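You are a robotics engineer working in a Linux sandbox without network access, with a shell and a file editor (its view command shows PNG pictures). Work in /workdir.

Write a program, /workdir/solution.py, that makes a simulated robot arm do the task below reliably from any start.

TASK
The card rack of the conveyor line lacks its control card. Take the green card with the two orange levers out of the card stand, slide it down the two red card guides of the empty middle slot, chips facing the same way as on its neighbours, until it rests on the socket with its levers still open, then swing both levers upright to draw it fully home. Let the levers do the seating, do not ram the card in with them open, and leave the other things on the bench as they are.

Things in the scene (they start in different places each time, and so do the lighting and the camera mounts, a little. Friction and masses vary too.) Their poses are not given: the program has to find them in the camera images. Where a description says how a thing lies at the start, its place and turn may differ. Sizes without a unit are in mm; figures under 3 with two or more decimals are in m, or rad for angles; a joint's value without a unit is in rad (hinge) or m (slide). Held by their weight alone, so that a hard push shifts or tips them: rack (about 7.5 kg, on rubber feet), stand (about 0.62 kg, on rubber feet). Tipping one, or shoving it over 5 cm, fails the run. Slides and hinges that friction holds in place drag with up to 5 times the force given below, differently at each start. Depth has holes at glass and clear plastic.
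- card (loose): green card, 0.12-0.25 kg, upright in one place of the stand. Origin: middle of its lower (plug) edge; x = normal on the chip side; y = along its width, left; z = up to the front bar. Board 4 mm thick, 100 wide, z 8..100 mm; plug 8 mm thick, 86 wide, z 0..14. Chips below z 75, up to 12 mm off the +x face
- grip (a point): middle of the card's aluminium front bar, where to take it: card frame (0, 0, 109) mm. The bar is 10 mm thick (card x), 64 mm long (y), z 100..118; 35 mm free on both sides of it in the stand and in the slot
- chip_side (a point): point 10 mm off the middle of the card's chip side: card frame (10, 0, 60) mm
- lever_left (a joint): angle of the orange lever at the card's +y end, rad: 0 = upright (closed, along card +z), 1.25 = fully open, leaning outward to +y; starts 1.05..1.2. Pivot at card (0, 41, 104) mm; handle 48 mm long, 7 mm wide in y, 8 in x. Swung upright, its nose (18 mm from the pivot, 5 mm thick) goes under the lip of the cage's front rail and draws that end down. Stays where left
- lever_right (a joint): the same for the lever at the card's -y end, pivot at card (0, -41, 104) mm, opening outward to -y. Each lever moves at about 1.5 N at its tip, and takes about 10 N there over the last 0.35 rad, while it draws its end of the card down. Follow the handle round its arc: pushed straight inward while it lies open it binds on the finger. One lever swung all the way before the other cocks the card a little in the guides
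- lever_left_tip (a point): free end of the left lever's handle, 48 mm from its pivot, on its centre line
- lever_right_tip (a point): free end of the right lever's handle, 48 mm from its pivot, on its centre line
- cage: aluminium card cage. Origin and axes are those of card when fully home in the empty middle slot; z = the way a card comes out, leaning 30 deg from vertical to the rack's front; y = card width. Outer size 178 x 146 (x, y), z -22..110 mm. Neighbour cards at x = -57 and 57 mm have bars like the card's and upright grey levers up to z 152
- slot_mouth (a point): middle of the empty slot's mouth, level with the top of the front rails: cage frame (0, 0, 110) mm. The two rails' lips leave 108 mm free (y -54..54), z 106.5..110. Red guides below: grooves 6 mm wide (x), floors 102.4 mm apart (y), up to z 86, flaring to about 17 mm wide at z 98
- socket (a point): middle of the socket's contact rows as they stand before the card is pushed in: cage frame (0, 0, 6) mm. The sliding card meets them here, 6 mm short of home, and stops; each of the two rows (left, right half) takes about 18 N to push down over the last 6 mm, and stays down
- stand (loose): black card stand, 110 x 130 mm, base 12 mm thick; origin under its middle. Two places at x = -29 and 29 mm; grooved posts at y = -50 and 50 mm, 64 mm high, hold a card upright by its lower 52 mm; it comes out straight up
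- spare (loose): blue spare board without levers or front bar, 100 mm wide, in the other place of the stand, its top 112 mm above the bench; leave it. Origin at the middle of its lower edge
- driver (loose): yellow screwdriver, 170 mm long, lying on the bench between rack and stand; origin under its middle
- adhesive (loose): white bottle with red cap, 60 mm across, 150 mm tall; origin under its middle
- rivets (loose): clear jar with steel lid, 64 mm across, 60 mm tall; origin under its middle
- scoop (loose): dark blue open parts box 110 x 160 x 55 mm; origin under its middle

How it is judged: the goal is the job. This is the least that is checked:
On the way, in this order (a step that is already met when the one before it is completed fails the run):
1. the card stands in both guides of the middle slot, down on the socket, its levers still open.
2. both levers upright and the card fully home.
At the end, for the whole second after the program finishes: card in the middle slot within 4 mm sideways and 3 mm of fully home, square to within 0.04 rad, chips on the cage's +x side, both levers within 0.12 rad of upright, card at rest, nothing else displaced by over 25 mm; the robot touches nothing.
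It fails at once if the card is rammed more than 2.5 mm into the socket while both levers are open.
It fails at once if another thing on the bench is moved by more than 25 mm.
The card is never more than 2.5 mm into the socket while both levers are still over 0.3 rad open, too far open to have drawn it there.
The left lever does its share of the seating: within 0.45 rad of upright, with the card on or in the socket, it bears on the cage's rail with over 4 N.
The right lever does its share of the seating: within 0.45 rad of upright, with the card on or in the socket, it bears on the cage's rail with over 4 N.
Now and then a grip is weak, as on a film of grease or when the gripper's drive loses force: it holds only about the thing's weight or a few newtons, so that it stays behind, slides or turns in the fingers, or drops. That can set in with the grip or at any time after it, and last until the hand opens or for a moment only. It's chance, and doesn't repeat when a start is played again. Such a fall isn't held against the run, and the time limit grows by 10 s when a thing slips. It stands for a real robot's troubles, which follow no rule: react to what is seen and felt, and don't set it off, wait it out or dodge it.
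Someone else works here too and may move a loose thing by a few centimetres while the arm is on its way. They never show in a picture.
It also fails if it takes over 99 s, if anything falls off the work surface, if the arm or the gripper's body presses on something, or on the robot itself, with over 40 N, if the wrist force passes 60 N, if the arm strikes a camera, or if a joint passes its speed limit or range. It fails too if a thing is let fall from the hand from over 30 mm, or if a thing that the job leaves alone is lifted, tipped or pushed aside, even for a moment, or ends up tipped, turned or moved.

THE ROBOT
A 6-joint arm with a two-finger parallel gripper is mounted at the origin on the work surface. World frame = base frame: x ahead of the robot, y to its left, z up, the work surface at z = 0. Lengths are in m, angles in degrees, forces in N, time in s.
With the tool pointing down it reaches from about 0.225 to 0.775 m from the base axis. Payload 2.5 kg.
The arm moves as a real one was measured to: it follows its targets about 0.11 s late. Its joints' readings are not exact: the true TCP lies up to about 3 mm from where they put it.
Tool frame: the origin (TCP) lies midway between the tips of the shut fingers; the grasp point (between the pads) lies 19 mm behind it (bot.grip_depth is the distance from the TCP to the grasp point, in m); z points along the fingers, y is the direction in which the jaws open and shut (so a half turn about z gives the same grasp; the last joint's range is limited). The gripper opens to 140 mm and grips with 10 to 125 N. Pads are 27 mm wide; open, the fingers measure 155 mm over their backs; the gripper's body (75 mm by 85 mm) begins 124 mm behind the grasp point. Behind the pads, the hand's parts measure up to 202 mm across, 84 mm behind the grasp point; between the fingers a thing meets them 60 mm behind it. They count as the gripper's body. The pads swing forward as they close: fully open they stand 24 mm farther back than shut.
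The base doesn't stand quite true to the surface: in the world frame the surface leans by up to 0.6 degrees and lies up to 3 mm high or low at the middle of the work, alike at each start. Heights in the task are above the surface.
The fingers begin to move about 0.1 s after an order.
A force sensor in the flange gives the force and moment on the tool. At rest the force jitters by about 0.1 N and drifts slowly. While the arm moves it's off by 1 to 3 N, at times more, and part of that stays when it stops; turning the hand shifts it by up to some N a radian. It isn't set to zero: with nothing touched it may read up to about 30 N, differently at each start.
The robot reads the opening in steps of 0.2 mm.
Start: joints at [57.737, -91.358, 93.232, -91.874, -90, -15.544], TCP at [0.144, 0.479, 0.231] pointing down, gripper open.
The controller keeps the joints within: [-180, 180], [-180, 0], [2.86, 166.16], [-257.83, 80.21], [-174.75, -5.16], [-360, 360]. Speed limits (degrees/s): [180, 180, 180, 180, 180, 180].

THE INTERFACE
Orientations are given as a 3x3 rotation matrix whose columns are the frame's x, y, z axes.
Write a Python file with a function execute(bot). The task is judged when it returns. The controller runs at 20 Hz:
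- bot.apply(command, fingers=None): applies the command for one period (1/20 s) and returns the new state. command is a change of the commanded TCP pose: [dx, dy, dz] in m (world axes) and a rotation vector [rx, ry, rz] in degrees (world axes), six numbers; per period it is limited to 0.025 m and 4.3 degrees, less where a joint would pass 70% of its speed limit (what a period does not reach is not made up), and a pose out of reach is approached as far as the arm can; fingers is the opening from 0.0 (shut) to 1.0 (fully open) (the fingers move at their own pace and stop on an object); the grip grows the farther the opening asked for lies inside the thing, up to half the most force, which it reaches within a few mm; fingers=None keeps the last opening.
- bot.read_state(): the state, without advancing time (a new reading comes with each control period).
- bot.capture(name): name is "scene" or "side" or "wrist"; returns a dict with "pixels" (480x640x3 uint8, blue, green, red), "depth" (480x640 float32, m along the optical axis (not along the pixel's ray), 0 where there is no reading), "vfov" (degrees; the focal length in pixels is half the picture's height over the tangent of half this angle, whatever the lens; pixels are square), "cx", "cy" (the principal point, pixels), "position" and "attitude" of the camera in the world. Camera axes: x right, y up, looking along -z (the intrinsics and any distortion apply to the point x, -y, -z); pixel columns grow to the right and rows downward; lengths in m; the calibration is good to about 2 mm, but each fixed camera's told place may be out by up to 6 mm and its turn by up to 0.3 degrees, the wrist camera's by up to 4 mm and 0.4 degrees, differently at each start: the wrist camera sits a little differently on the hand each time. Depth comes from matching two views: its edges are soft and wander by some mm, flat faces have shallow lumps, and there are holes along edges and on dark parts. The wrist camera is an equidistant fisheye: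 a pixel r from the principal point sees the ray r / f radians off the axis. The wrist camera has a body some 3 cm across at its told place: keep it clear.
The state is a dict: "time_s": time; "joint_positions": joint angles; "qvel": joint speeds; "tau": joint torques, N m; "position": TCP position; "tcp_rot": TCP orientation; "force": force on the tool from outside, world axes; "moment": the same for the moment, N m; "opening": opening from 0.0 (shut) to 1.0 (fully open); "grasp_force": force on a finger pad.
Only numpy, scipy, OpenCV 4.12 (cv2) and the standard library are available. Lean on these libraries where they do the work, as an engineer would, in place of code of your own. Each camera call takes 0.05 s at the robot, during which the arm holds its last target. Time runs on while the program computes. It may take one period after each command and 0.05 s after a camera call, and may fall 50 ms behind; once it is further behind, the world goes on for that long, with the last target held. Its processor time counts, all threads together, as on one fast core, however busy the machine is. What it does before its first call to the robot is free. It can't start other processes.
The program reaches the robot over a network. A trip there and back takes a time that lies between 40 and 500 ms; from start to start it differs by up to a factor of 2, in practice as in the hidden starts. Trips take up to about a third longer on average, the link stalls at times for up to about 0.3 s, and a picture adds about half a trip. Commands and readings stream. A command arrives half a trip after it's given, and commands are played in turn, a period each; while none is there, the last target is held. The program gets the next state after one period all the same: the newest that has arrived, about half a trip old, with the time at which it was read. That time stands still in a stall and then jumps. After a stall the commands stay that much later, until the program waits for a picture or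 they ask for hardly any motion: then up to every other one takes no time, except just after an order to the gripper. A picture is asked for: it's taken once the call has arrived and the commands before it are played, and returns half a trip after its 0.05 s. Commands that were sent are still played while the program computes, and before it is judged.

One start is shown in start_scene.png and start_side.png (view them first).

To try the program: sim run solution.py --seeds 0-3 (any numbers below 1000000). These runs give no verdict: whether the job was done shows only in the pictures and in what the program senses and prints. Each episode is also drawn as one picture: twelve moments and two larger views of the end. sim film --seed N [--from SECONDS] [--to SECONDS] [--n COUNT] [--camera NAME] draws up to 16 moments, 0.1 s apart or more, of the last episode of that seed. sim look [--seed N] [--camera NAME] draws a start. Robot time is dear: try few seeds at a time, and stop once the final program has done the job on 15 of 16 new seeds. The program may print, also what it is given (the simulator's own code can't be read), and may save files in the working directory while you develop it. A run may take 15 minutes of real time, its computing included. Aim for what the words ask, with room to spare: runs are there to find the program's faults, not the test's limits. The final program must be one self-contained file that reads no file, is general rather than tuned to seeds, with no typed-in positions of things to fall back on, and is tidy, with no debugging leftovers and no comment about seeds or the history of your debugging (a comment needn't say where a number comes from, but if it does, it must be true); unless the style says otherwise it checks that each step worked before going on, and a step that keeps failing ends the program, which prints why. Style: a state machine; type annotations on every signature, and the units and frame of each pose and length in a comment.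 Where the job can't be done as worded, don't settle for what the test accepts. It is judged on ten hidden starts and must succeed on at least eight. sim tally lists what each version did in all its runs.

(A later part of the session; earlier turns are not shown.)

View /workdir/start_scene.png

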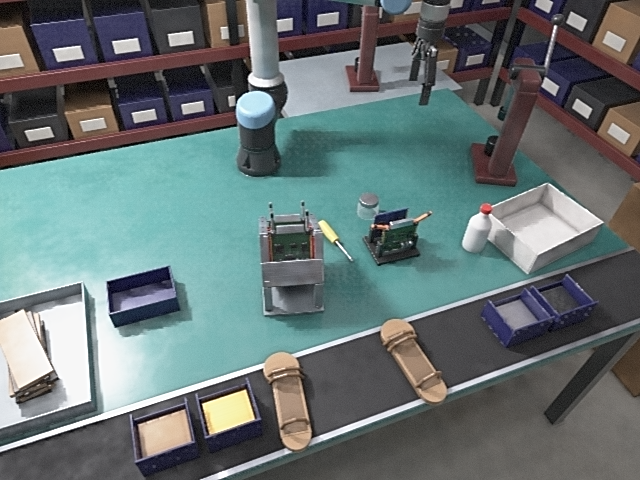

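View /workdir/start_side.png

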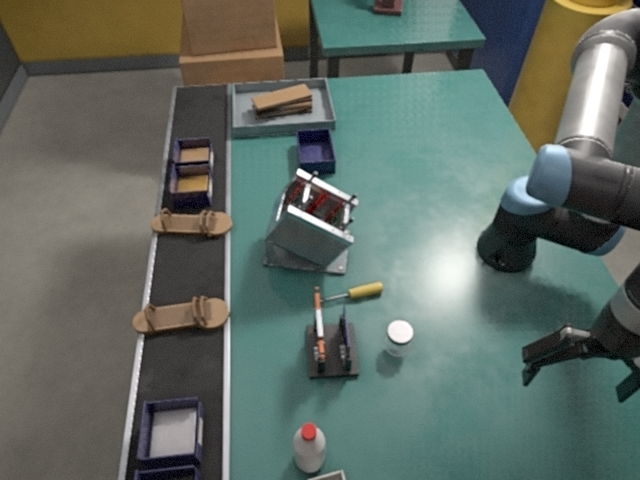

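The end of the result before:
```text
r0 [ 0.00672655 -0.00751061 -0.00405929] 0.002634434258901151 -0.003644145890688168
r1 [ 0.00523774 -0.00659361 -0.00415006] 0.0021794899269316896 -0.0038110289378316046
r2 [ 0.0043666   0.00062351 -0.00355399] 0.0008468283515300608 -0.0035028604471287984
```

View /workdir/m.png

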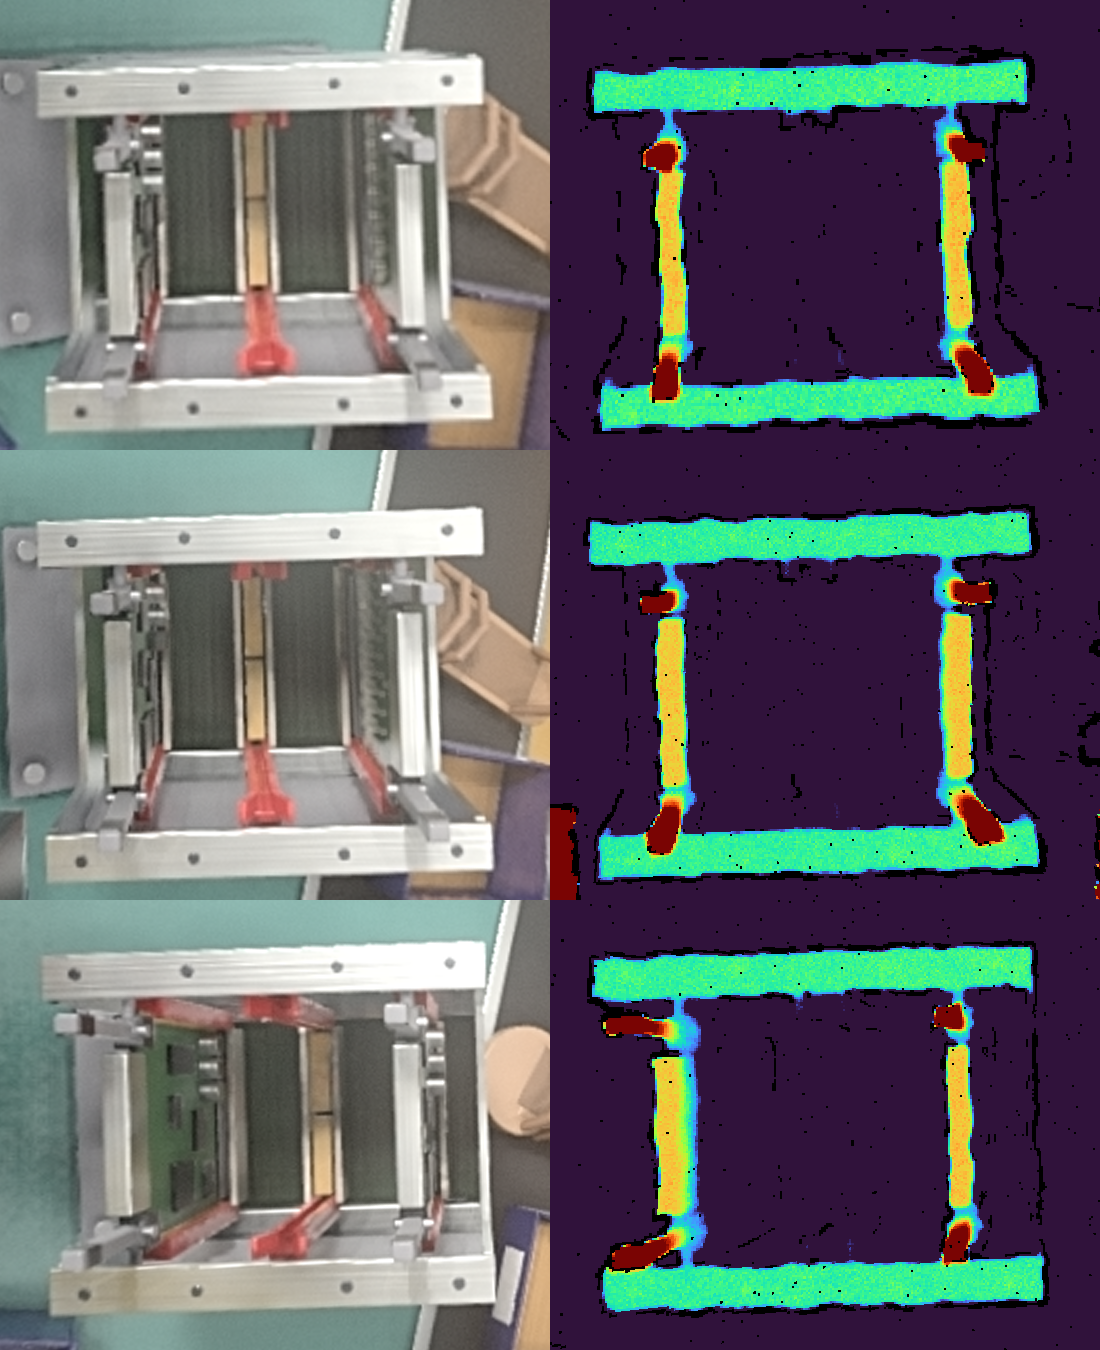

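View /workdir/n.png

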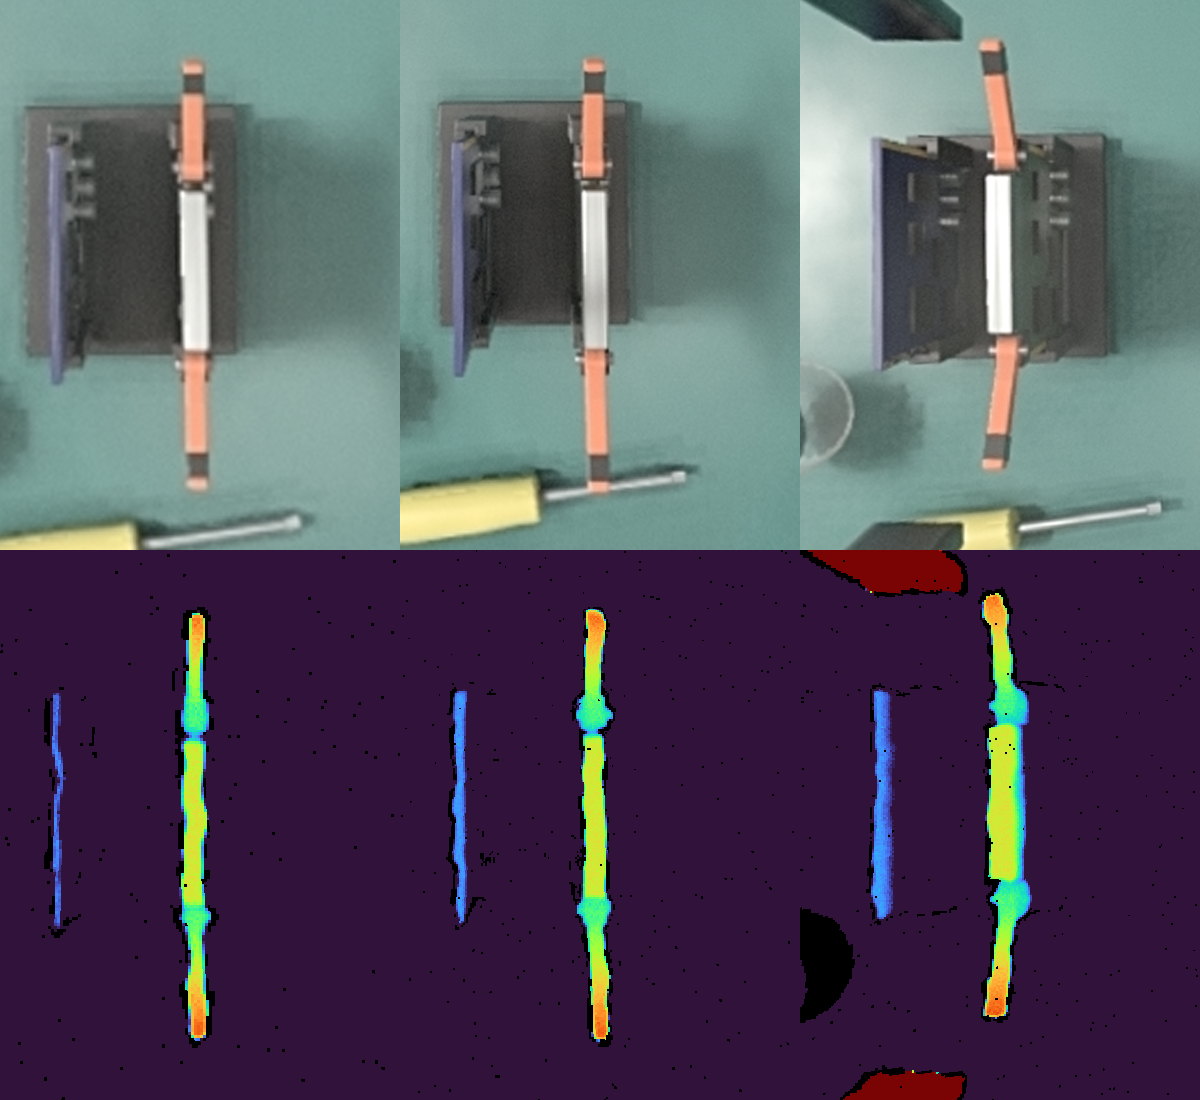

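```bash
cd /workdir; cat > solution.py <<'E'
"""Fit the control card into the middle slot of the card rack and seat it with its levers.

Units: m, rad, N and s unless a comment says otherwise.
Frames: world = robot base; tool = TCP; card = as in the task; cage = as in the task.
"""
from __future__ import annotations

from collections import Counter
from dataclasses import dataclass
from enum import Enum, auto
from itertools import combinations
from typing import Any, Callable

import cv2
import numpy as np
from scipy import ndimage
from scipy.optimize import least_squares
from scipy.spatial import cKDTree
from scipy.spatial.transform import Rotation

Array = np.ndarray

# Card: m, card frame.
BAR_TOP = 0.118
BAR_HALF_LENGTH = 0.032
BAR_THICKNESS = 0.010
PIVOT_Y, PIVOT_Z = 0.041, 0.104
HANDLE_LENGTH, HANDLE_HALF_WIDTH = 0.048, 0.0035
GRASP_Z = 0.086  # TCP when holding the card: pads on the bar, their tips above the chips
STAND_FLOOR = 0.012  # m above the bench: where the card's lower edge stands

# Cage: m, cage frame.
CAGE_LEAN = np.radians(30.0)
RAIL_TOP = 0.110
RAIL_HALF_LENGTH = 0.089
SOCKET_Z = 0.006  # card origin when it rests on the socket
HOVER_Z = 0.165  # card origin when it clears the neighbours' levers
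SCREWS = np.array([[x, y] for x in (-0.075, -0.030, 0.030, 0.075)
                   for y in (-0.064, 0.064)])  # on the rails' tops, measured in wrist pictures

# Robot.
PERIOD = 0.05  # s
FULL_OPENING = 0.140  # m
FINGER_THICKNESS = 0.0075  # m
APPROACH_OPENING = 0.036  # m, between the pads while they pass the bar
TRAVEL_Z = 0.37  # m, world: TCP height at which a held card clears the rack
DOWN = np.array([[0.0, 1, 0], [1, 0, 0], [0, 0, -1]])  # tool axes in a frame whose x the jaws close along
MAX_FAILURES = 4  # of any one step


class StepFailed(Exception):
    """A step did not work; `retry` is the state to go on from (None: the same step)."""

    def __init__(self, reason: str, retry: State | None = None) -> None:
        super().__init__(reason)
        self.retry = retry


# ---------------------------------------------------------------- geometry

@dataclass(frozen=True)
class Pose:
    """A frame in its parent frame: origin p (m) and axes R (columns)."""
    p: Array
    R: Array

    def __matmul__(self, other: Pose) -> Pose:
        return Pose(self.p + self.R @ other.p, self.R @ other.R)

    def inverse(self) -> Pose:
        return Pose(-self.R.T @ self.p, self.R.T)

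    def to_parent(self, points: Array) -> Array:
        return points @ self.R.T + self.p

    def to_local(self, points: Array) -> Array:
        return (points - self.p) @ self.R

    def offset(self, x: float = 0.0, y: float = 0.0, z: float = 0.0) -> Pose:
        """This frame shifted along its own axes (m)."""
        return Pose(self.to_parent(np.array([x, y, z])), self.R)

    def at_height(self, z: float) -> Pose:
        """This frame with its origin at height z (m, parent frame)."""
        return Pose(np.array([self.p[0], self.p[1], z]), self.R)


def turn(axis: str, angle: float) -> Array:
    """Rotation matrix of `angle` (rad) about a named axis."""
    return Rotation.from_euler(axis, angle).as_matrix()


def rotvec(matrix: Array) -> Array:
    """Rotation vector (rad) of a rotation matrix."""
    return Rotation.from_matrix(matrix).as_rotvec()


def twist(v: Array) -> Pose:
    """Pose from a shift (m) and a rotation vector (rad)."""
    return Pose(np.array(v[:3]), Rotation.from_rotvec(v[3:]).as_matrix())


def tool_in(frame: Pose, x: float, y: float, z: float, yaw: float = 0.0) -> Pose:
    """Tool pose at (x, y, z) (m) of `frame`, pointing along its -z; at yaw 0 the jaws close along its x."""
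    return frame @ Pose(np.array([x, y, z]), turn("z", yaw) @ DOWN)


def split_attitude(tool_axes: Array) -> Array:
    """Tool axes (world) as a lean from pointing down (rotation vector x, y) and a yaw in -pi..pi; rad."""
    lean = Rotation.align_vectors([-tool_axes[:, 2]], [[0, 0, 1]])[0]
    upright = lean.as_matrix().T @ tool_axes @ DOWN
    return np.append(lean.as_rotvec()[:2], np.arctan2(upright[1, 0], upright[0, 0]))


def join_attitude(v: Array) -> Array:
    """Inverse of split_attitude."""
    return Rotation.from_rotvec([v[0], v[1], 0]).as_matrix() @ turn("z", v[2]) @ DOWN


def level_with(frame: Pose, local: Array, height: float) -> Pose:
    """`frame` tilted and raised until the plane most of `local` (m, in `frame`) lie on is its z = height."""
    design = np.column_stack([local[:, :2], np.ones(len(local))])
    plane = np.array([0.0, 0.0, np.median(local[:, 2])])
    for band in (0.008, 0.004, 0.002, 0.0015, 0.0015):
        near = np.abs(design @ plane - local[:, 2]) < band
        if near.sum() < 300:
            raise StepFailed("no flat face where one was expected")
        plane = np.linalg.lstsq(design[near], local[near, 2], rcond=None)[0]
    return (frame @ twist(np.array([0, 0, plane[2], plane[1], -plane[0], 0]))).offset(z=-height)


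def handle_corner(angle: float) -> tuple[float, float]:
    """Outer corner (|y|, z) of a lever handle's tip (m, card frame) at a lever angle (rad)."""
    s, c = np.sin(angle), np.cos(angle)
    return (PIVOT_Y + HANDLE_LENGTH * s + HANDLE_HALF_WIDTH * c,
            PIVOT_Z + HANDLE_LENGTH * c - HANDLE_HALF_WIDTH * s)


def pad_setback(opening: float) -> float:
    """How far (m, tool -z) the finger tips stand behind the TCP at an opening (m)."""
    return 0.024 * (opening / FULL_OPENING) ** 2.4


# ---------------------------------------------------------------- vision

class View:
    """One picture with its points (m, world) and its camera pose (world)."""

    def __init__(self, shot: dict[str, Any], fisheye: bool, correction: Pose | None = None) -> None:
        self.bgr = shot["pixels"]
        self.hsv = cv2.cvtColor(self.bgr, cv2.COLOR_BGR2HSV)
        self.camera = Pose(np.array(shot["position"]), np.array(shot["attitude"]))
        if correction is not None:
            self.camera = self.camera @ correction
        depth = shot["depth"]
        self.focal = depth.shape[0] / 2 / np.tan(np.radians(shot["vfov"]) / 2)  # pixels
        self.centre = np.array([shot["cx"], shot["cy"]])  # pixels
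        x, y = np.meshgrid((np.arange(depth.shape[1]) - shot["cx"]) / self.focal,
                           (np.arange(depth.shape[0]) - shot["cy"]) / self.focal)
        if fisheye:
            off_axis = np.hypot(x, y) + 1e-9
            stretch = np.tan(off_axis) / off_axis
            x, y = x * stretch, y * stretch
        self.rays = np.dstack([x, -y, -np.ones_like(x)]) @ self.camera.R.T
        self.valid = depth > 0
        self.points = self.camera.p + self.rays * depth[..., None]

    def orange(self) -> Array:
        """Mask of the pixels that have the levers' colour."""
        return cv2.inRange(self.hsv, (4, 80, 70), (19, 255, 255)) > 0

    def inside(self, frame: Pose, low: tuple[float, ...], high: tuple[float, ...]) -> tuple[Array, Array]:
        """All points in `frame` (m), and the mask of those in the box from `low` to `high`."""
        local = frame.to_local(self.points)
        return local, self.valid & (cv2.inRange(local, low, high) > 0)

    def sample(self, image: Array, points: Array) -> Array:
        """Values of `image` where a 2-D grid of points (m, world) shows in the fisheye picture."""
        local = self.camera.to_local(points)
        radial = np.hypot(local[..., 0], local[..., 1]) + 1e-12
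        scale = self.focal * np.arctan2(radial, -local[..., 2]) / radial
        u, v = self.centre[0] + local[..., 0] * scale, self.centre[1] - local[..., 1] * scale
        return cv2.remap(image.astype(np.float32), u.astype(np.float32), v.astype(np.float32), cv2.INTER_LINEAR)


def grid(xs: Array, ys: Array, z: float) -> Array:
    """Points (m) of a plane of constant z, indexed [x, y]."""
    x, y = np.meshgrid(xs, ys, indexing="ij")
    return np.dstack([x, y, np.full_like(x, z)])


def raised_points(views: list[View]) -> tuple[Array, Array]:
    """Points (m, world) within reach that stand well above the bench, and which of them are orange."""
    points = np.vstack([view.points[view.valid] for view in views])
    orange = np.concatenate([view.orange()[view.valid] for view in views])
    keep = ((np.hypot(points[:, 0], points[:, 1]) < 0.85) & (points[:, 0] > 0.22)
            & (points[:, 2] > 0.10) & (points[:, 2] < 0.26))
    return points[keep], orange[keep]


def rough_cage(points: Array) -> Pose:
    """Cage pose (world, good to about 1 cm) from the largest tall block in the fixed cameras' points."""
    cell = 0.006  # m
    index = ((points[:, :2] - points[:, :2].min(0)) / cell).astype(int)
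    counts = np.zeros(index.max(0) + 1, int)
    np.add.at(counts, tuple(index.T), 1)
    solid = ndimage.binary_fill_holes(ndimage.binary_closing(np.pad(counts >= 2, 2)))[2:-2, 2:-2]
    labels = ndimage.label(ndimage.binary_opening(solid, np.ones((5, 5))))[0][tuple(index.T)]
    tall = labels[(labels > 0) & (points[:, 2] > 0.17)]
    if len(tall) < 200:
        raise StepFailed("the rack is not in sight")
    block = points[labels == np.bincount(tall).argmax()]
    middle, _, degrees = cv2.minAreaRect(block[:, :2].astype(np.float32))

    def rails_at(yaw: float) -> tuple[int, Pose]:
        """The cage for one heading of the block, and how many points lie on its rails' plane."""
        frame = Pose(np.append(middle, 0.0), turn("z", yaw) @ turn("y", -CAGE_LEAN))
        local = frame.to_local(block)
        local = local[np.abs(local[:, 1]) > 0.052]
        if len(local) == 0:
            return 0, frame
        top = np.percentile(local[:, 2], 85)
        rails = local[np.abs(local[:, 2] - top) < 0.006]
        return len(rails), frame.offset(np.percentile(rails[:, 0], 99) - RAIL_HALF_LENGTH, 0, top - RAIL_TOP)

    return max((rails_at(np.radians(degrees + 90 * k)) for k in range(4)), key=lambda fit: fit[0])[1]


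def line_frame(xy: Array, z: float) -> Pose:
    """Upright frame at height z (m) midway along the line of points xy (m); its y runs along it, toward +y."""
    mean = xy.mean(0)
    along = np.linalg.eigh(np.cov(xy.T))[1][:, 1]
    along = along if along[1] > 0 else -along
    middle = mean + along * np.mean(np.percentile((xy - mean) @ along, [2, 98]))
    return Pose(np.append(middle, z), turn("z", np.arctan2(-along[0], along[1])))


def rough_card(points: Array, orange: Array, cage: Pose) -> Pose:
    """Pose (world, chip side unknown) of the standing card: two orange patches with a bar between them."""
    apart = (np.abs(cage.to_local(points)[:, :2]) > [0.13, 0.08]).any(1)
    level = apart & (points[:, 2] > 0.108) & (points[:, 2] < 0.155)
    tops, spots = cKDTree(points[level, :2]), points[level & orange, :2]
    best, levers = 0.0, None
    for a, b in combinations(spots[::len(spots) // 40 + 1], 2):
        span = np.linalg.norm(b - a)
        if 0.07 < span < 0.19 and tops.query(np.linspace(a, b, 9))[0].max() < 0.012:
            across = np.array([a[1] - b[1], b[0] - a[0]]) / span
            on_line = (np.abs((spots - a) @ across) < 0.012) & (np.linalg.norm(spots - (a + b) / 2, axis=1) < 0.12)
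            if on_line.sum() * span > best:
                best, levers = on_line.sum() * span, spots[on_line]
    if levers is None:
        raise StepFailed("no upright card with two orange levers is in sight")
    return line_frame(levers, STAND_FLOOR)


def measure_cage(view: View, guess: Pose) -> Pose:
    """Cage pose (world) from the plane of its two rails and the screws in them."""
    local, near = view.inside(guess, (-0.11, -0.10, RAIL_TOP - 0.02), (0.11, 0.10, RAIL_TOP + 0.02))
    near &= np.abs(local[..., 1]) > 0.04
    if near.sum() < 500:
        raise StepFailed("the cage's rails are not in sight")
    frame = level_with(guess, local[near], RAIL_TOP)

    step = 0.0005  # m per cell of the rectified picture
    plane = grid(np.arange(-0.125, 0.125, step), np.arange(-0.11, 0.11, step), RAIL_TOP)
    world = frame.to_parent(plane)
    grey = np.log(view.sample(view.bgr.mean(2), world) + 10)
    on_plane = view.sample(view.inside(frame, (-1, -1, RAIL_TOP - 0.004), (1, 1, RAIL_TOP + 0.004))[1], world)
    darkness = cv2.morphologyEx(grey, cv2.MORPH_BLACKHAT, cv2.getStructuringElement(cv2.MORPH_ELLIPSE, (15, 15)))
    darkness = cv2.GaussianBlur(darkness, (0, 0), 2.0)
    peaks = np.argwhere((darkness == cv2.dilate(darkness, np.ones((15, 15), np.uint8))) & (darkness > 0.12)
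                        & (cv2.blur(on_plane, (15, 15)) > 0.6))
    spots = []
    for i, j in peaks:
        window = np.s_[max(i - 6, 0):i + 7, max(j - 6, 0):j + 7]
        weight = np.maximum(darkness[window] - darkness[i, j] / 2, 0)
        spots.append(np.tensordot(weight, plane[window][..., :2], 2) / weight.sum())
    frame = frame @ match_screws(np.array(spots).reshape(-1, 2))

    local, rails = view.inside(frame, (-0.083, -0.069, RAIL_TOP - 0.004), (0.083, 0.069, RAIL_TOP + 0.004))
    return level_with(frame, local[rails & (np.abs(local[..., 1]) > 0.058)], RAIL_TOP)


def match_screws(spots: Array) -> Pose:
    """The planar shift and turn that lays the screw pattern on dark spots (m, guessed cage frame)."""
    seen, model = spots @ [1, 1j], SCREWS @ [1, 1j]
    pairs: list[tuple[int, int]] = []
    for a, b in combinations(range(len(model)), 2):
        ratio = (seen[:, None] - seen[None, :]) / (model[a] - model[b])
        for i, j in np.argwhere((np.abs(np.abs(ratio) - 1) < 0.025) & (np.abs(np.angle(ratio)) < 0.25)):
            placed = seen[i] + (model - model[a]) * ratio[i, j]
            gaps = np.abs(placed[:, None] - seen[None, :])
            hits = [(k, int(gaps[k].argmin())) for k in range(len(model)) if gaps[k].min() < 0.0015]
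            pairs = max(pairs, hits, key=len)
    if len(pairs) < 5:
        raise StepFailed("the screws of the cage's rails are not in sight")
    model, seen = model[[k for k, _ in pairs]], seen[[k for _, k in pairs]]
    angle = np.angle(np.vdot(model - model.mean(), seen - seen.mean()))
    shift = seen.mean() - model.mean() * np.exp(1j * angle)
    return Pose(np.array([shift.real, shift.imag, 0.0]), turn("z", angle))


def calibrate_wrist(cameras: list[Pose], cages: list[Pose]) -> tuple[Pose, Pose]:
    """The camera's mounting error (camera frame) that makes sightings of the cage (world) agree, and the cage."""
    marks = np.column_stack([SCREWS, np.full(len(SCREWS), RAIL_TOP)])
    sightings = [camera.to_local(cage.to_parent(marks)) for camera, cage in zip(cameras, cages)]
    spread = np.array([0.002] * 3 + [0.003] * 3)  # m and rad: likely size of the mounting error

    def residuals(v: Array) -> Array:
        truth = (cages[0] @ twist(v[6:])).to_parent(marks)
        gaps = [(camera @ twist(v[:6])).to_parent(seen) - truth for camera, seen in zip(cameras, sightings)]
        return np.append(np.ravel(gaps) / 0.0005, v[:6] / spread)

    fit = least_squares(residuals, np.zeros(12), x_scale=0.003).x
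    return twist(fit[:6]), cages[0] @ twist(fit[6:])


def bar_top(view: View, frame: Pose, low: float, high: float) -> float:
    """Height (m, in `frame`) of the top of a front bar that lies along the frame's y axis, between two heights."""
    local, near = view.inside(frame, (-0.006, -0.026, low), (0.006, 0.026, high))
    if near.sum() < 100:
        raise StepFailed("the card's front bar is not in sight")
    heights = local[near, 2]
    return float(np.median(heights[heights > np.percentile(heights, 85) - 0.0025]))


def bar_middle(view: View, frame: Pose, top: float) -> float:
    """Where along the frame's y axis (m) the middle of the bright front bar lies; `top` is its height there."""
    step = 0.0002  # m
    ys = np.arange(-0.045, 0.045, step)
    strip = view.sample(view.bgr[..., 0], frame.to_parent(grid(np.linspace(-0.003, 0.003, 7), ys, top)))
    slope = ndimage.gaussian_filter1d(strip.mean(0), 3, order=1)
    length = round(2 * BAR_HALF_LENGTH / step)
    ends = ndimage.gaussian_filter1d(slope[:-length] - slope[length:], 2)
    return float(ys[ends.argmax()] + BAR_HALF_LENGTH)


def measure_standing_card(view: View, guess: Pose) -> Pose:
    """Pose (world) of the card in its stand, seen from above; its x stays on the side of the guess's x."""
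    local, bench = view.inside(guess, (-0.2, -0.2, -STAND_FLOOR - 0.012), (0.2, 0.2, -STAND_FLOOR + 0.008))
    if bench.sum() < 2000:
        raise StepFailed("the bench around the stand is not in sight")
    frame = level_with(guess, local[bench][::5], -STAND_FLOOR)
    local, level = view.inside(frame, (-0.075, -0.15, PIVOT_Z - 0.004), (0.075, 0.15, BAR_TOP + 0.03))
    orange = view.orange()
    if (level & orange).sum() < 100:
        raise StepFailed("the card's levers are not in sight")
    line = line_frame(local[level & orange, :2], 0.0)
    frame = frame @ line

    # Colour edges are sharper than depth edges: lay the levers' whole outline on the bar's plane.
    level = view.inside(frame, (-0.008, -0.095, PIVOT_Z - 0.004), (0.008, 0.095, BAR_TOP + 0.03))[1]
    rays = view.rays[orange & ndimage.binary_dilation(level, iterations=3)] @ frame.R
    eye = frame.to_local(view.camera.p)
    outline = (eye + rays * ((BAR_TOP - eye[2]) / rays[:, 2:]))[:, :2]
    outline = outline[np.abs(outline[:, 1]) > 0.048]
    if min((outline[:, 1] > 0).sum(), (outline[:, 1] < 0).sum()) < 40:
        raise StepFailed("only one of the card's levers is in sight")
    frame = frame @ line_frame(outline, 0.0)
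    top = bar_top(view, frame, BAR_TOP - 0.01, BAR_TOP + 0.02)
    return frame.offset(0, bar_middle(view, frame, top), top - BAR_TOP)


def chip_share(view: View, card: Pose, side: int) -> float:
    """Share of the points seen on the card's face toward `side` (+1 or -1 along x) that stand proud of the board."""
    local, face = view.inside(card, (-0.016, -0.038, 0.025), (0.016, 0.038, 0.078))
    return float(np.sum(side * local[face, 0] > 0.0045) / max(face.sum(), 200))


def lever_angle(view: View, card: Pose, side: int) -> float:
    """Angle (rad) of the lever at the `side` (+1 or -1 along y) end of the card (world pose)."""
    local, near = view.inside(card, (-0.008, -0.1, PIVOT_Z), (0.008, 0.1, 0.16))
    reach = local[near] * [1, side, 1] - [0, PIVOT_Y, PIVOT_Z]
    radius = np.hypot(reach[:, 1], reach[:, 2])
    tip = reach[(radius > HANDLE_LENGTH - 0.007) & (radius < HANDLE_LENGTH + 0.005) & (reach[:, 1] > -0.012)]
    if len(tip) < 15:
        raise StepFailed("a lever's tip is not in sight")
    return float(np.median(np.arctan2(tip[:, 1], tip[:, 2])))


# ---------------------------------------------------------------- arm

class Arm:
    """Moves the TCP and keeps track of the commanded pose (world)."""

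    def __init__(self, bot: Any) -> None:
        self.bot = bot
        self.state = bot.read_state()
        self.target = self.pose()
        self.fresh = True  # whether the last period brought a new reading
        self.force_zero = np.array(self.state["force"])  # N, world
        self.camera_error = twist(np.zeros(6))  # wrist camera frame

    def pose(self) -> Pose:
        """TCP pose (world) as last read."""
        return Pose(np.array(self.state["position"]), np.array(self.state["tcp_rot"]))

    def opening(self) -> float:
        """Gap between the pads (m)."""
        return self.state["opening"] * FULL_OPENING

    def force(self) -> Array:
        """Force on the tool (N, world) since the last tare."""
        return self.state["force"] - self.force_zero

    def step(self, target: Pose | None = None, opening: float | None = None) -> None:
        """One period toward a nearby pose (world) and an opening (m)."""
        target = target or self.target
        command = np.append(target.p - self.target.p, np.degrees(rotvec(target.R @ self.target.R.T)))
        before = self.state["time_s"]
        self.state = self.bot.apply(command, None if opening is None else opening / FULL_OPENING)
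        self.fresh = self.state["time_s"] > before
        self.target = target

    def wait(self, seconds: float) -> None:
        """Hold the target until the readings have advanced by so many seconds."""
        self.step()
        end = self.state["time_s"] + seconds - 1e-6
        while self.state["time_s"] < end:
            self.step()

    def tare(self) -> None:
        """Take the present force as zero."""
        readings = []
        for _ in range(3):
            self.step()
            readings.append(self.state["force"])
        self.force_zero = np.mean(readings, axis=0)

    def settle(self) -> bool:
        """Wait for the arm to come to rest; tells whether that is at the target."""
        still = 0
        for _ in range(60):
            self.step()
            pose = self.pose()
            if self.fresh:
                slow = np.abs(self.state["qvel"]).max() < 0.4  # degrees/s
                there = (np.linalg.norm(pose.p - self.target.p) < 0.0003
                         and np.linalg.norm(rotvec(pose.R @ self.target.R.T)) < 0.002)
                still = still + 1 if slow else 0
                if slow and there:
                    return True
                if still >= 12:
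                    break
        return False

    def path(self, goal: Pose, speed: float) -> list[Pose]:
        """Poses (world), one a period, of a smooth straight move with a top speed in m/s."""
        start, first, last = self.target, split_attitude(self.target.R), split_attitude(goal.R)
        distance, angle = np.linalg.norm(goal.p - start.p), np.linalg.norm(last - first)
        seconds = max(np.pi / 2 * max(distance / speed, angle / 1.3), np.sqrt(5 * distance / 1.2), np.sqrt(angle))
        shares = (1 - np.cos(np.linspace(0, np.pi, int(seconds / PERIOD) + 3)[1:])) / 2
        return [Pose(start.p + k * (goal.p - start.p), join_attitude(first + k * (last - first))) for k in shares]

    def move(self, *goals: Pose, speed: float = 0.35, opening: float | None = None) -> None:
        """Move through free space along poses (world) and make up what the controller's limits cut short."""
        for goal in goals:
            for pose in self.path(goal, speed):
                self.step(pose, opening)
        for _ in range(3):
            if self.settle():
                return
            self.target = self.pose()
            for pose in self.path(goals[-1], speed / 2):
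                self.step(pose)
        raise StepFailed("the arm does not reach its goal")

    def guarded(self, poses: list[Pose], limit: float) -> bool:
        """Follow poses (world); stops and tells False if the force passes `limit` (N)."""
        for pose in poses:
            self.step(pose)
            while not self.fresh:
                self.step()
            if np.linalg.norm(self.force()) > limit:
                return False
        return True

    def set_opening(self, opening: float) -> None:
        """Order an opening (m) and wait until the fingers have got there or stopped."""
        self.step(opening=opening)
        start, history = self.state["time_s"], []
        while self.state["time_s"] < start + 3.0 and abs(self.opening() - opening) > 0.001:
            self.step()
            if self.fresh:
                history.append(self.opening())
            if self.state["time_s"] > start + 0.6 and len(history) > 3 and np.ptp(history[-4:]) < 0.0003:
                break

    def look(self, name: str = "wrist") -> View:
        """A picture from the named camera."""
        wrist = name == "wrist"
        return View(self.bot.capture(name), wrist, self.camera_error if wrist else None)


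# ---------------------------------------------------------------- the job

class State(Enum):
    SURVEY = auto()
    GAUGE_RACK = auto()
    FIND_CARD = auto()
    GRASP = auto()
    LIFT = auto()
    CARRY = auto()
    INSERT = auto()
    INSPECT = auto()
    RAISE_LEVERS = auto()
    SQUEEZE = auto()
    DONE = auto()


ACROSS = -np.pi / 2  # rad: tool yaw in the cage frame at which the jaws close along the card's width


class Job:
    """The state machine: each step checks its own result and returns the next state."""

    def __init__(self, bot: Any) -> None:
        self.arm = Arm(bot)
        self.cage = twist(np.zeros(6))  # world
        self.card = twist(np.zeros(6))  # world, where it was last seen out of the hand
        self.hold = tool_in(twist(np.zeros(6)), 0, 0, GRASP_Z)  # tool in the card frame
        self.angles = {1: 0.0, -1: 0.0}  # rad, lever at the +y and at the -y end

    def run(self) -> None:
        steps: dict[State, Callable[[], State]] = {
            State.SURVEY: self.survey, State.GAUGE_RACK: self.gauge_rack, State.FIND_CARD: self.find_card,
            State.GRASP: self.grasp, State.LIFT: self.lift, State.CARRY: self.carry, State.INSERT: self.insert,
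            State.INSPECT: self.inspect, State.RAISE_LEVERS: self.raise_levers, State.SQUEEZE: self.squeeze}
        failures: Counter[State] = Counter()
        state = State.SURVEY
        while state is not State.DONE:
            print(f"{self.arm.state['time_s']:5.1f} s  {state.name}")
            try:
                state = steps[state]()
            except StepFailed as failure:
                failures[state] += 1
                if failures[state] >= MAX_FAILURES:
                    print(f"Giving up: {state.name} failed {MAX_FAILURES} times: {failure}")
                    return
                print(f"{state.name} failed: {failure}")
                state = failure.retry or state
        print("The card is home and both levers are upright.")

    def survey(self) -> State:
        points, orange = raised_points([self.arm.look("scene"), self.arm.look("side")])
        self.cage = rough_cage(points)
        self.card = rough_card(points, orange, self.cage)
        return State.GAUGE_RACK

    def gauge_rack(self) -> State:
        arm = self.arm
        cameras, cages = [], []
        first = tool_in(self.cage, 0, 0, RAIL_TOP + 0.075, ACROSS)
        route = [arm.target.at_height(0.30), first.at_height(0.31), first]
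        for _ in range(2):
            arm.move(*route)
            view = arm.look()
            self.cage = measure_cage(view, self.cage)
            cameras.append(view.camera)
            cages.append(self.cage)
            route = [tool_in(self.cage, 0, -0.03, RAIL_TOP + 0.075)]
        arm.camera_error, self.cage = calibrate_wrist(cameras, cages)
        print('cal', arm.camera_error.p*1e3, np.degrees(rotvec(arm.camera_error.R)), self.cage.p, Rotation.from_matrix(self.cage.R).as_euler('ZYX',degrees=True))
        return State.FIND_CARD

    def find_card(self) -> State:
        arm = self.arm
        shares = {}
        first = tool_in(self.card, -0.06, -0.054, BAR_TOP + 0.14)
        route = [arm.target.at_height(0.29), first.at_height(0.29)]
        for side in (-1, 1):
            arm.move(*route)
            view = arm.look()
            self.card = measure_standing_card(view, self.card)
            shares[side] = chip_share(view, self.card, side)
            print('card', self.card.p, Rotation.from_matrix(self.card.R).as_euler('ZYX',degrees=True))
            route = [tool_in(self.card, 0.11, -0.054, BAR_TOP + 0.14)]
        print(shares)
        return State.GRASP

    def grasp(self) -> State:
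        arm = self.arm
        for _ in range(2):
            arm.move(tool_in(self.card, 0.02, -0.054, BAR_TOP + 0.05), opening=APPROACH_OPENING)
            self.card = measure_standing_card(arm.look(), self.card)
            print('card', self.card.p, Rotation.from_matrix(self.card.R).as_euler('ZYX',degrees=True))
        arm.move(tool_in(self.card, 0, 0, BAR_TOP + 0.015))
        arm.tare()
        if not arm.guarded(arm.path(self.card @ self.hold, 0.08), 8.0):
            raise StepFailed("the fingers met something")
        arm.settle()
        arm.tare()
        arm.set_opening(0.014)
        arm.set_opening(0.0)
        print(arm.opening(), arm.state['grasp_force'], arm.force() @ self.card.R)
        arm.look()
        return State.LIFT

    def lift(self) -> State:
        arm = self.arm
        print(arm.guarded(arm.path(self.card.offset(z=0.07) @ self.hold, 0.08), 10.0))
        arm.settle()
        print(arm.opening(), arm.state['grasp_force'], arm.force() @ self.card.R)
        arm.look()
        return State.CARRY

    def carry(self) -> State:
        arm = self.arm
        hover = self.cage.offset(z=HOVER_Z) @ self.hold
        arm.move(arm.target.at_height(TRAVEL_Z), hover.at_height(TRAVEL_Z - 0.01), hover)
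        arm.look()
        arm.move(self.cage.offset(z=0.115) @ self.hold)
        cage = measure_cage(arm.look(), self.cage)
        print('cage moved', (self.cage.inverse() @ cage).offset(z=RAIL_TOP).p*1e3, np.degrees(rotvec(self.cage.R.T @ cage.R)))
        self.cage = cage
        return State.INSERT

    def insert(self) -> State:
        arm = self.arm
        arm.move(self.cage.offset(z=0.108) @ self.hold)
        arm.tare()
        zs = np.concatenate([np.arange(0.108, 0.07, -0.0007), np.arange(0.07, 0.010, -0.0015), np.arange(0.010, 0.0045, -0.00015)])
        ok = arm.guarded([self.cage.offset(z=z) @ self.hold for z in zs], 6.0)
        arm.wait(0.4)
        print(ok, self.cage.to_local(arm.target.p) - self.hold.p, arm.force() @ self.cage.R)
        arm.set_opening(APPROACH_OPENING)
        arm.move(tool_in(self.cage, 0, 0, RAIL_TOP + 0.075))
        return State.INSPECT

    def inspect(self) -> State:
        arm = self.arm
        arm.move(tool_in(self.cage, -0.03, 0, RAIL_TOP + 0.075, ACROSS), opening=FULL_OPENING)
        view = arm.look()
        self.cage = measure_cage(view, self.cage)
        top = bar_top(view, self.cage, RAIL_TOP, RAIL_TOP + 0.06)
        self.card = self.cage.offset(0, bar_middle(view, self.cage, top), top - BAR_TOP)
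        self.angles = {side: lever_angle(view, self.card, side) for side in (1, -1)}
        print(self.cage.to_local(self.card.p) * 1e3, self.angles)
        widest = max(self.angles.values())
        return State.RAISE_LEVERS if widest > 0.52 else State.SQUEEZE if widest > 0.1 else State.DONE

    def raise_levers(self) -> State:
        arm = self.arm
        for side in (1, -1):
            if self.angles[side] < 0.5:
                continue

            def finger_at(angle: float, out: float = 0.0, up: float = 0.0) -> Pose:
                y, z = handle_corner(angle)
                return tool_in(self.card, 0, side * (y + FINGER_THICKNESS + out), z - 0.008 + up, ACROSS)

            arm.move(finger_at(1.25, 0.004, 0.06), opening=0.0)
            arm.set_opening(0.0)
            arm.move(finger_at(1.25, 0.004))
            arm.tare()
            ok = arm.guarded(arm.path(finger_at(1.25), 0.02) + [finger_at(a) for a in np.arange(1.25, 0.39, -0.02)], 15.0)
            arm.wait(0.3)
            print(ok, arm.force() @ self.cage.R)
            arm.look()
            arm.move(finger_at(0.4, 0.008), finger_at(0.4, 0.008, 0.025))
        return State.INSPECT

    def squeeze(self) -> State:
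        arm = self.arm

        def hand_at(opening: float) -> Pose:
            return tool_in(self.cage, 0, 0, 0.140 - pad_setback(opening), ACROSS)

        arm.move(tool_in(self.cage, 0, 0, 0.155, ACROSS))
        arm.tare()
        print(arm.guarded(arm.path(hand_at(FULL_OPENING), 0.05), 8.0))
        for opening in np.arange(FULL_OPENING, 0.085, -0.001):
            arm.step(hand_at(opening), opening)
        arm.wait(0.5)
        print(arm.opening(), arm.state['grasp_force'], arm.force() @ self.cage.R)
        arm.set_opening(0.11)
        arm.move(tool_in(self.cage, 0, 0, RAIL_TOP + 0.075, ACROSS))
        return State.INSPECT


def execute(bot: Any) -> None:
    """Entry point."""
    Job(bot).run()
E
cat > rec.py <<'E'

_execute=execute
def execute(bot):
    import pickle
    class B:
        grip_depth=bot.grip_depth
        def __init__(s): s.log=[]; s.shots=[]; s.t=0
        def read_state(s): return bot.read_state()
        def apply(s,c,f=None):
            r=bot.apply(c,f); s.log.append((np.array(c),f,r)); s.t=r['time_s']; return r
        def capture(s,n):
            r=bot.capture(n); s.shots.append((n,s.t,len(s.log),r)); return r
    np.set_printoptions(precision=3,suppress=True,linewidth=160)
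    b=B(); job=Job(b)
    try: job.run()
    finally:
        key='%.4f'%b.shots[0][3]['position'][0]; print('key',key)
        pickle.dump({'log':b.log,'shots':b.shots,'cage':(job.cage.p,job.cage.R),'err':(job.arm.camera_error.p,job.arm.camera_error.R)},open(f'/workdir/d/r_{key}.pk','wb'))
E
cat > t1.py <<'E'
from solution import *
import pickle,glob,time
np.set_printoptions(precision=4,suppress=True)
E_=lambda P:(P.p, Rotation.from_matrix(P.R).as_euler('ZYX',degrees=True))
for f in sorted(glob.glob('d/start*')):
    o=pickle.load(open(f,'rb')); t=time.time()
    p,g=raised_points([View(o[n],False) for n in('scene','side')]); c=rough_cage(p); k=rough_card(p,g,c)
    print(E_(c.offset(z=.11)),E_(k),time.time()-t)
o=pickle.load(open('d/v_1.2705.pk','rb'))
p,g=raised_points([View(o[n],False) for n in('scene','side')]); c=rough_cage(p); k=rough_card(p,g,c)
cams=[];cs=[]
for n in('r0','r1','r2','r3'):
    t=time.time();v=View(o[n],True); m=measure_cage(v,c); print(n,E_(m.offset(z=.11)),time.time()-t); cams.append(v.camera);cs.append(m)
for ix in ([1,2],[0,2],[1,3]):
    e,m=calibrate_wrist([cams[i] for i in ix],[cs[i] for i in ix]); print(E_(e),E_(m.offset(z=.11)))
for n in('c0','c1','c2','c3','c4'):
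    t=time.time();v=View(o[n],True,e); m=measure_standing_card(v,k); print(n,E_(m.offset(z=.118)),time.time()-t,chip_share(v,m,1),chip_share(v,m,-1),lever_angle(v,m,1),lever_angle(v,m,-1))
E
python3 t1.py
```

```text
(array([0.5515, 0.2258, 0.166 ]), array([-14.5075, -30.    ,   0.    ])) (array([ 0.661 , -0.1588,  0.012 ]), array([-1.6901,  0.    ,  0.    ])) 0.18145036697387695
(array([ 0.5566, -0.2309,  0.1657]), array([ 13.1708, -30.    ,   0.    ])) (array([0.5134, 0.1498, 0.012 ]), array([-23.0902,   0.    ,   0.    ])) 0.1004190444946289
(array([ 0.4626, -0.154 ,  0.1687]), array([  3.2796, -30.    ,   0.    ])) (array([0.4945, 0.1554, 0.012 ]), array([-31.7859,   0.    ,   0.    ])) 0.1050713062286377
(array([0.4884, 0.0601, 0.1664]), array([-15.0578, -30.    ,   0.    ])) (array([ 0.4859, -0.1556,  0.012 ]), array([20.9919,  0.    ,  0.    ])) 0.11942839622497559
r0 (array([ 0.5518, -0.2404,  0.1728]), array([ 16.2817, -30.1117,  -0.9703])) 0.15754342079162598
r1 (array([ 0.552 , -0.2403,  0.1726]), array([ 16.2942, -30.1439,  -1.0093])) 0.11046266555786133
r2 (array([ 0.5511, -0.2336,  0.1732]), array([ 16.2819, -30.1444,  -0.882 ])) 0.12807321548461914
r3 (array([ 0.5512, -0.2336,  0.1732]), array([ 16.3013, -30.106 ,  -0.9065])) 0.10694479942321777
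(array([0.0033, 0.0023, 0.0006]), array([ 0.0158, -0.0963,  0.0795])) (array([ 0.5545, -0.2367,  0.1745]), array([ 16.3343, -30.2279,  -0.9766]))
(array([0.0033, 0.0023, 0.0006]), array([ 0.0157, -0.1014,  0.0766])) (array([ 0.5544, -0.2367,  0.1746]), array([ 16.3293, -30.2127,  -0.9616]))
(array([0.0034, 0.0023, 0.0006]), array([ 0.019, -0.085,  0.083])) (array([ 0.5546, -0.2367,  0.1745]), array([ 16.3443, -30.2048,  -0.9813]))
c0 (array([0.5165, 0.1524, 0.1288]), array([-22.5552,  -0.6738,  -0.276 ])) 0.0640709400177002 0.315 0.13 1.0409762547971129 1.0435929764995677
c1 (array([0.5167, 0.1526, 0.1287]), array([-22.5268,  -0.6797,  -0.2637])) 0.06468057632446289 0.275 0.04 1.0406715448142043 1.0284042500752277
c2 (array([0.517 , 0.1523, 0.1286]), array([-22.6066,  -0.6302,  -0.3129])) 0.060578346252441406 0.19254185692541856 0.0 1.044253021031897 1.0090229853740242
c3 (array([0.5166, 0.1526, 0.1286]), array([-22.4617,  -0.6732,  -0.264 ])) 0.06284260749816895 0.36 0.04 1.049542617984111 1.041684816347967
Traceback (most recent call last):
  File "/workdir/t1.py", line 17, in <module>
    t=time.time();v=View(o[n],True,e); m=measure_standing_card(v,k); print(n,E_(m.offset(z=.118)),time.time()-t,chip_share(v,m,1),chip_share(v,m,-1),lever_angle(v,m,1),lever_angle(v,m,-1))
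                                                                                                                                                     ~~~~~~~~~~~^^^^^^^
  File "/workdir/solution.py", line 377, in lever_angle
    raise StepFailed("a lever's tip is not in sight")
solution.StepFailed: a lever's tip is not in sight
```

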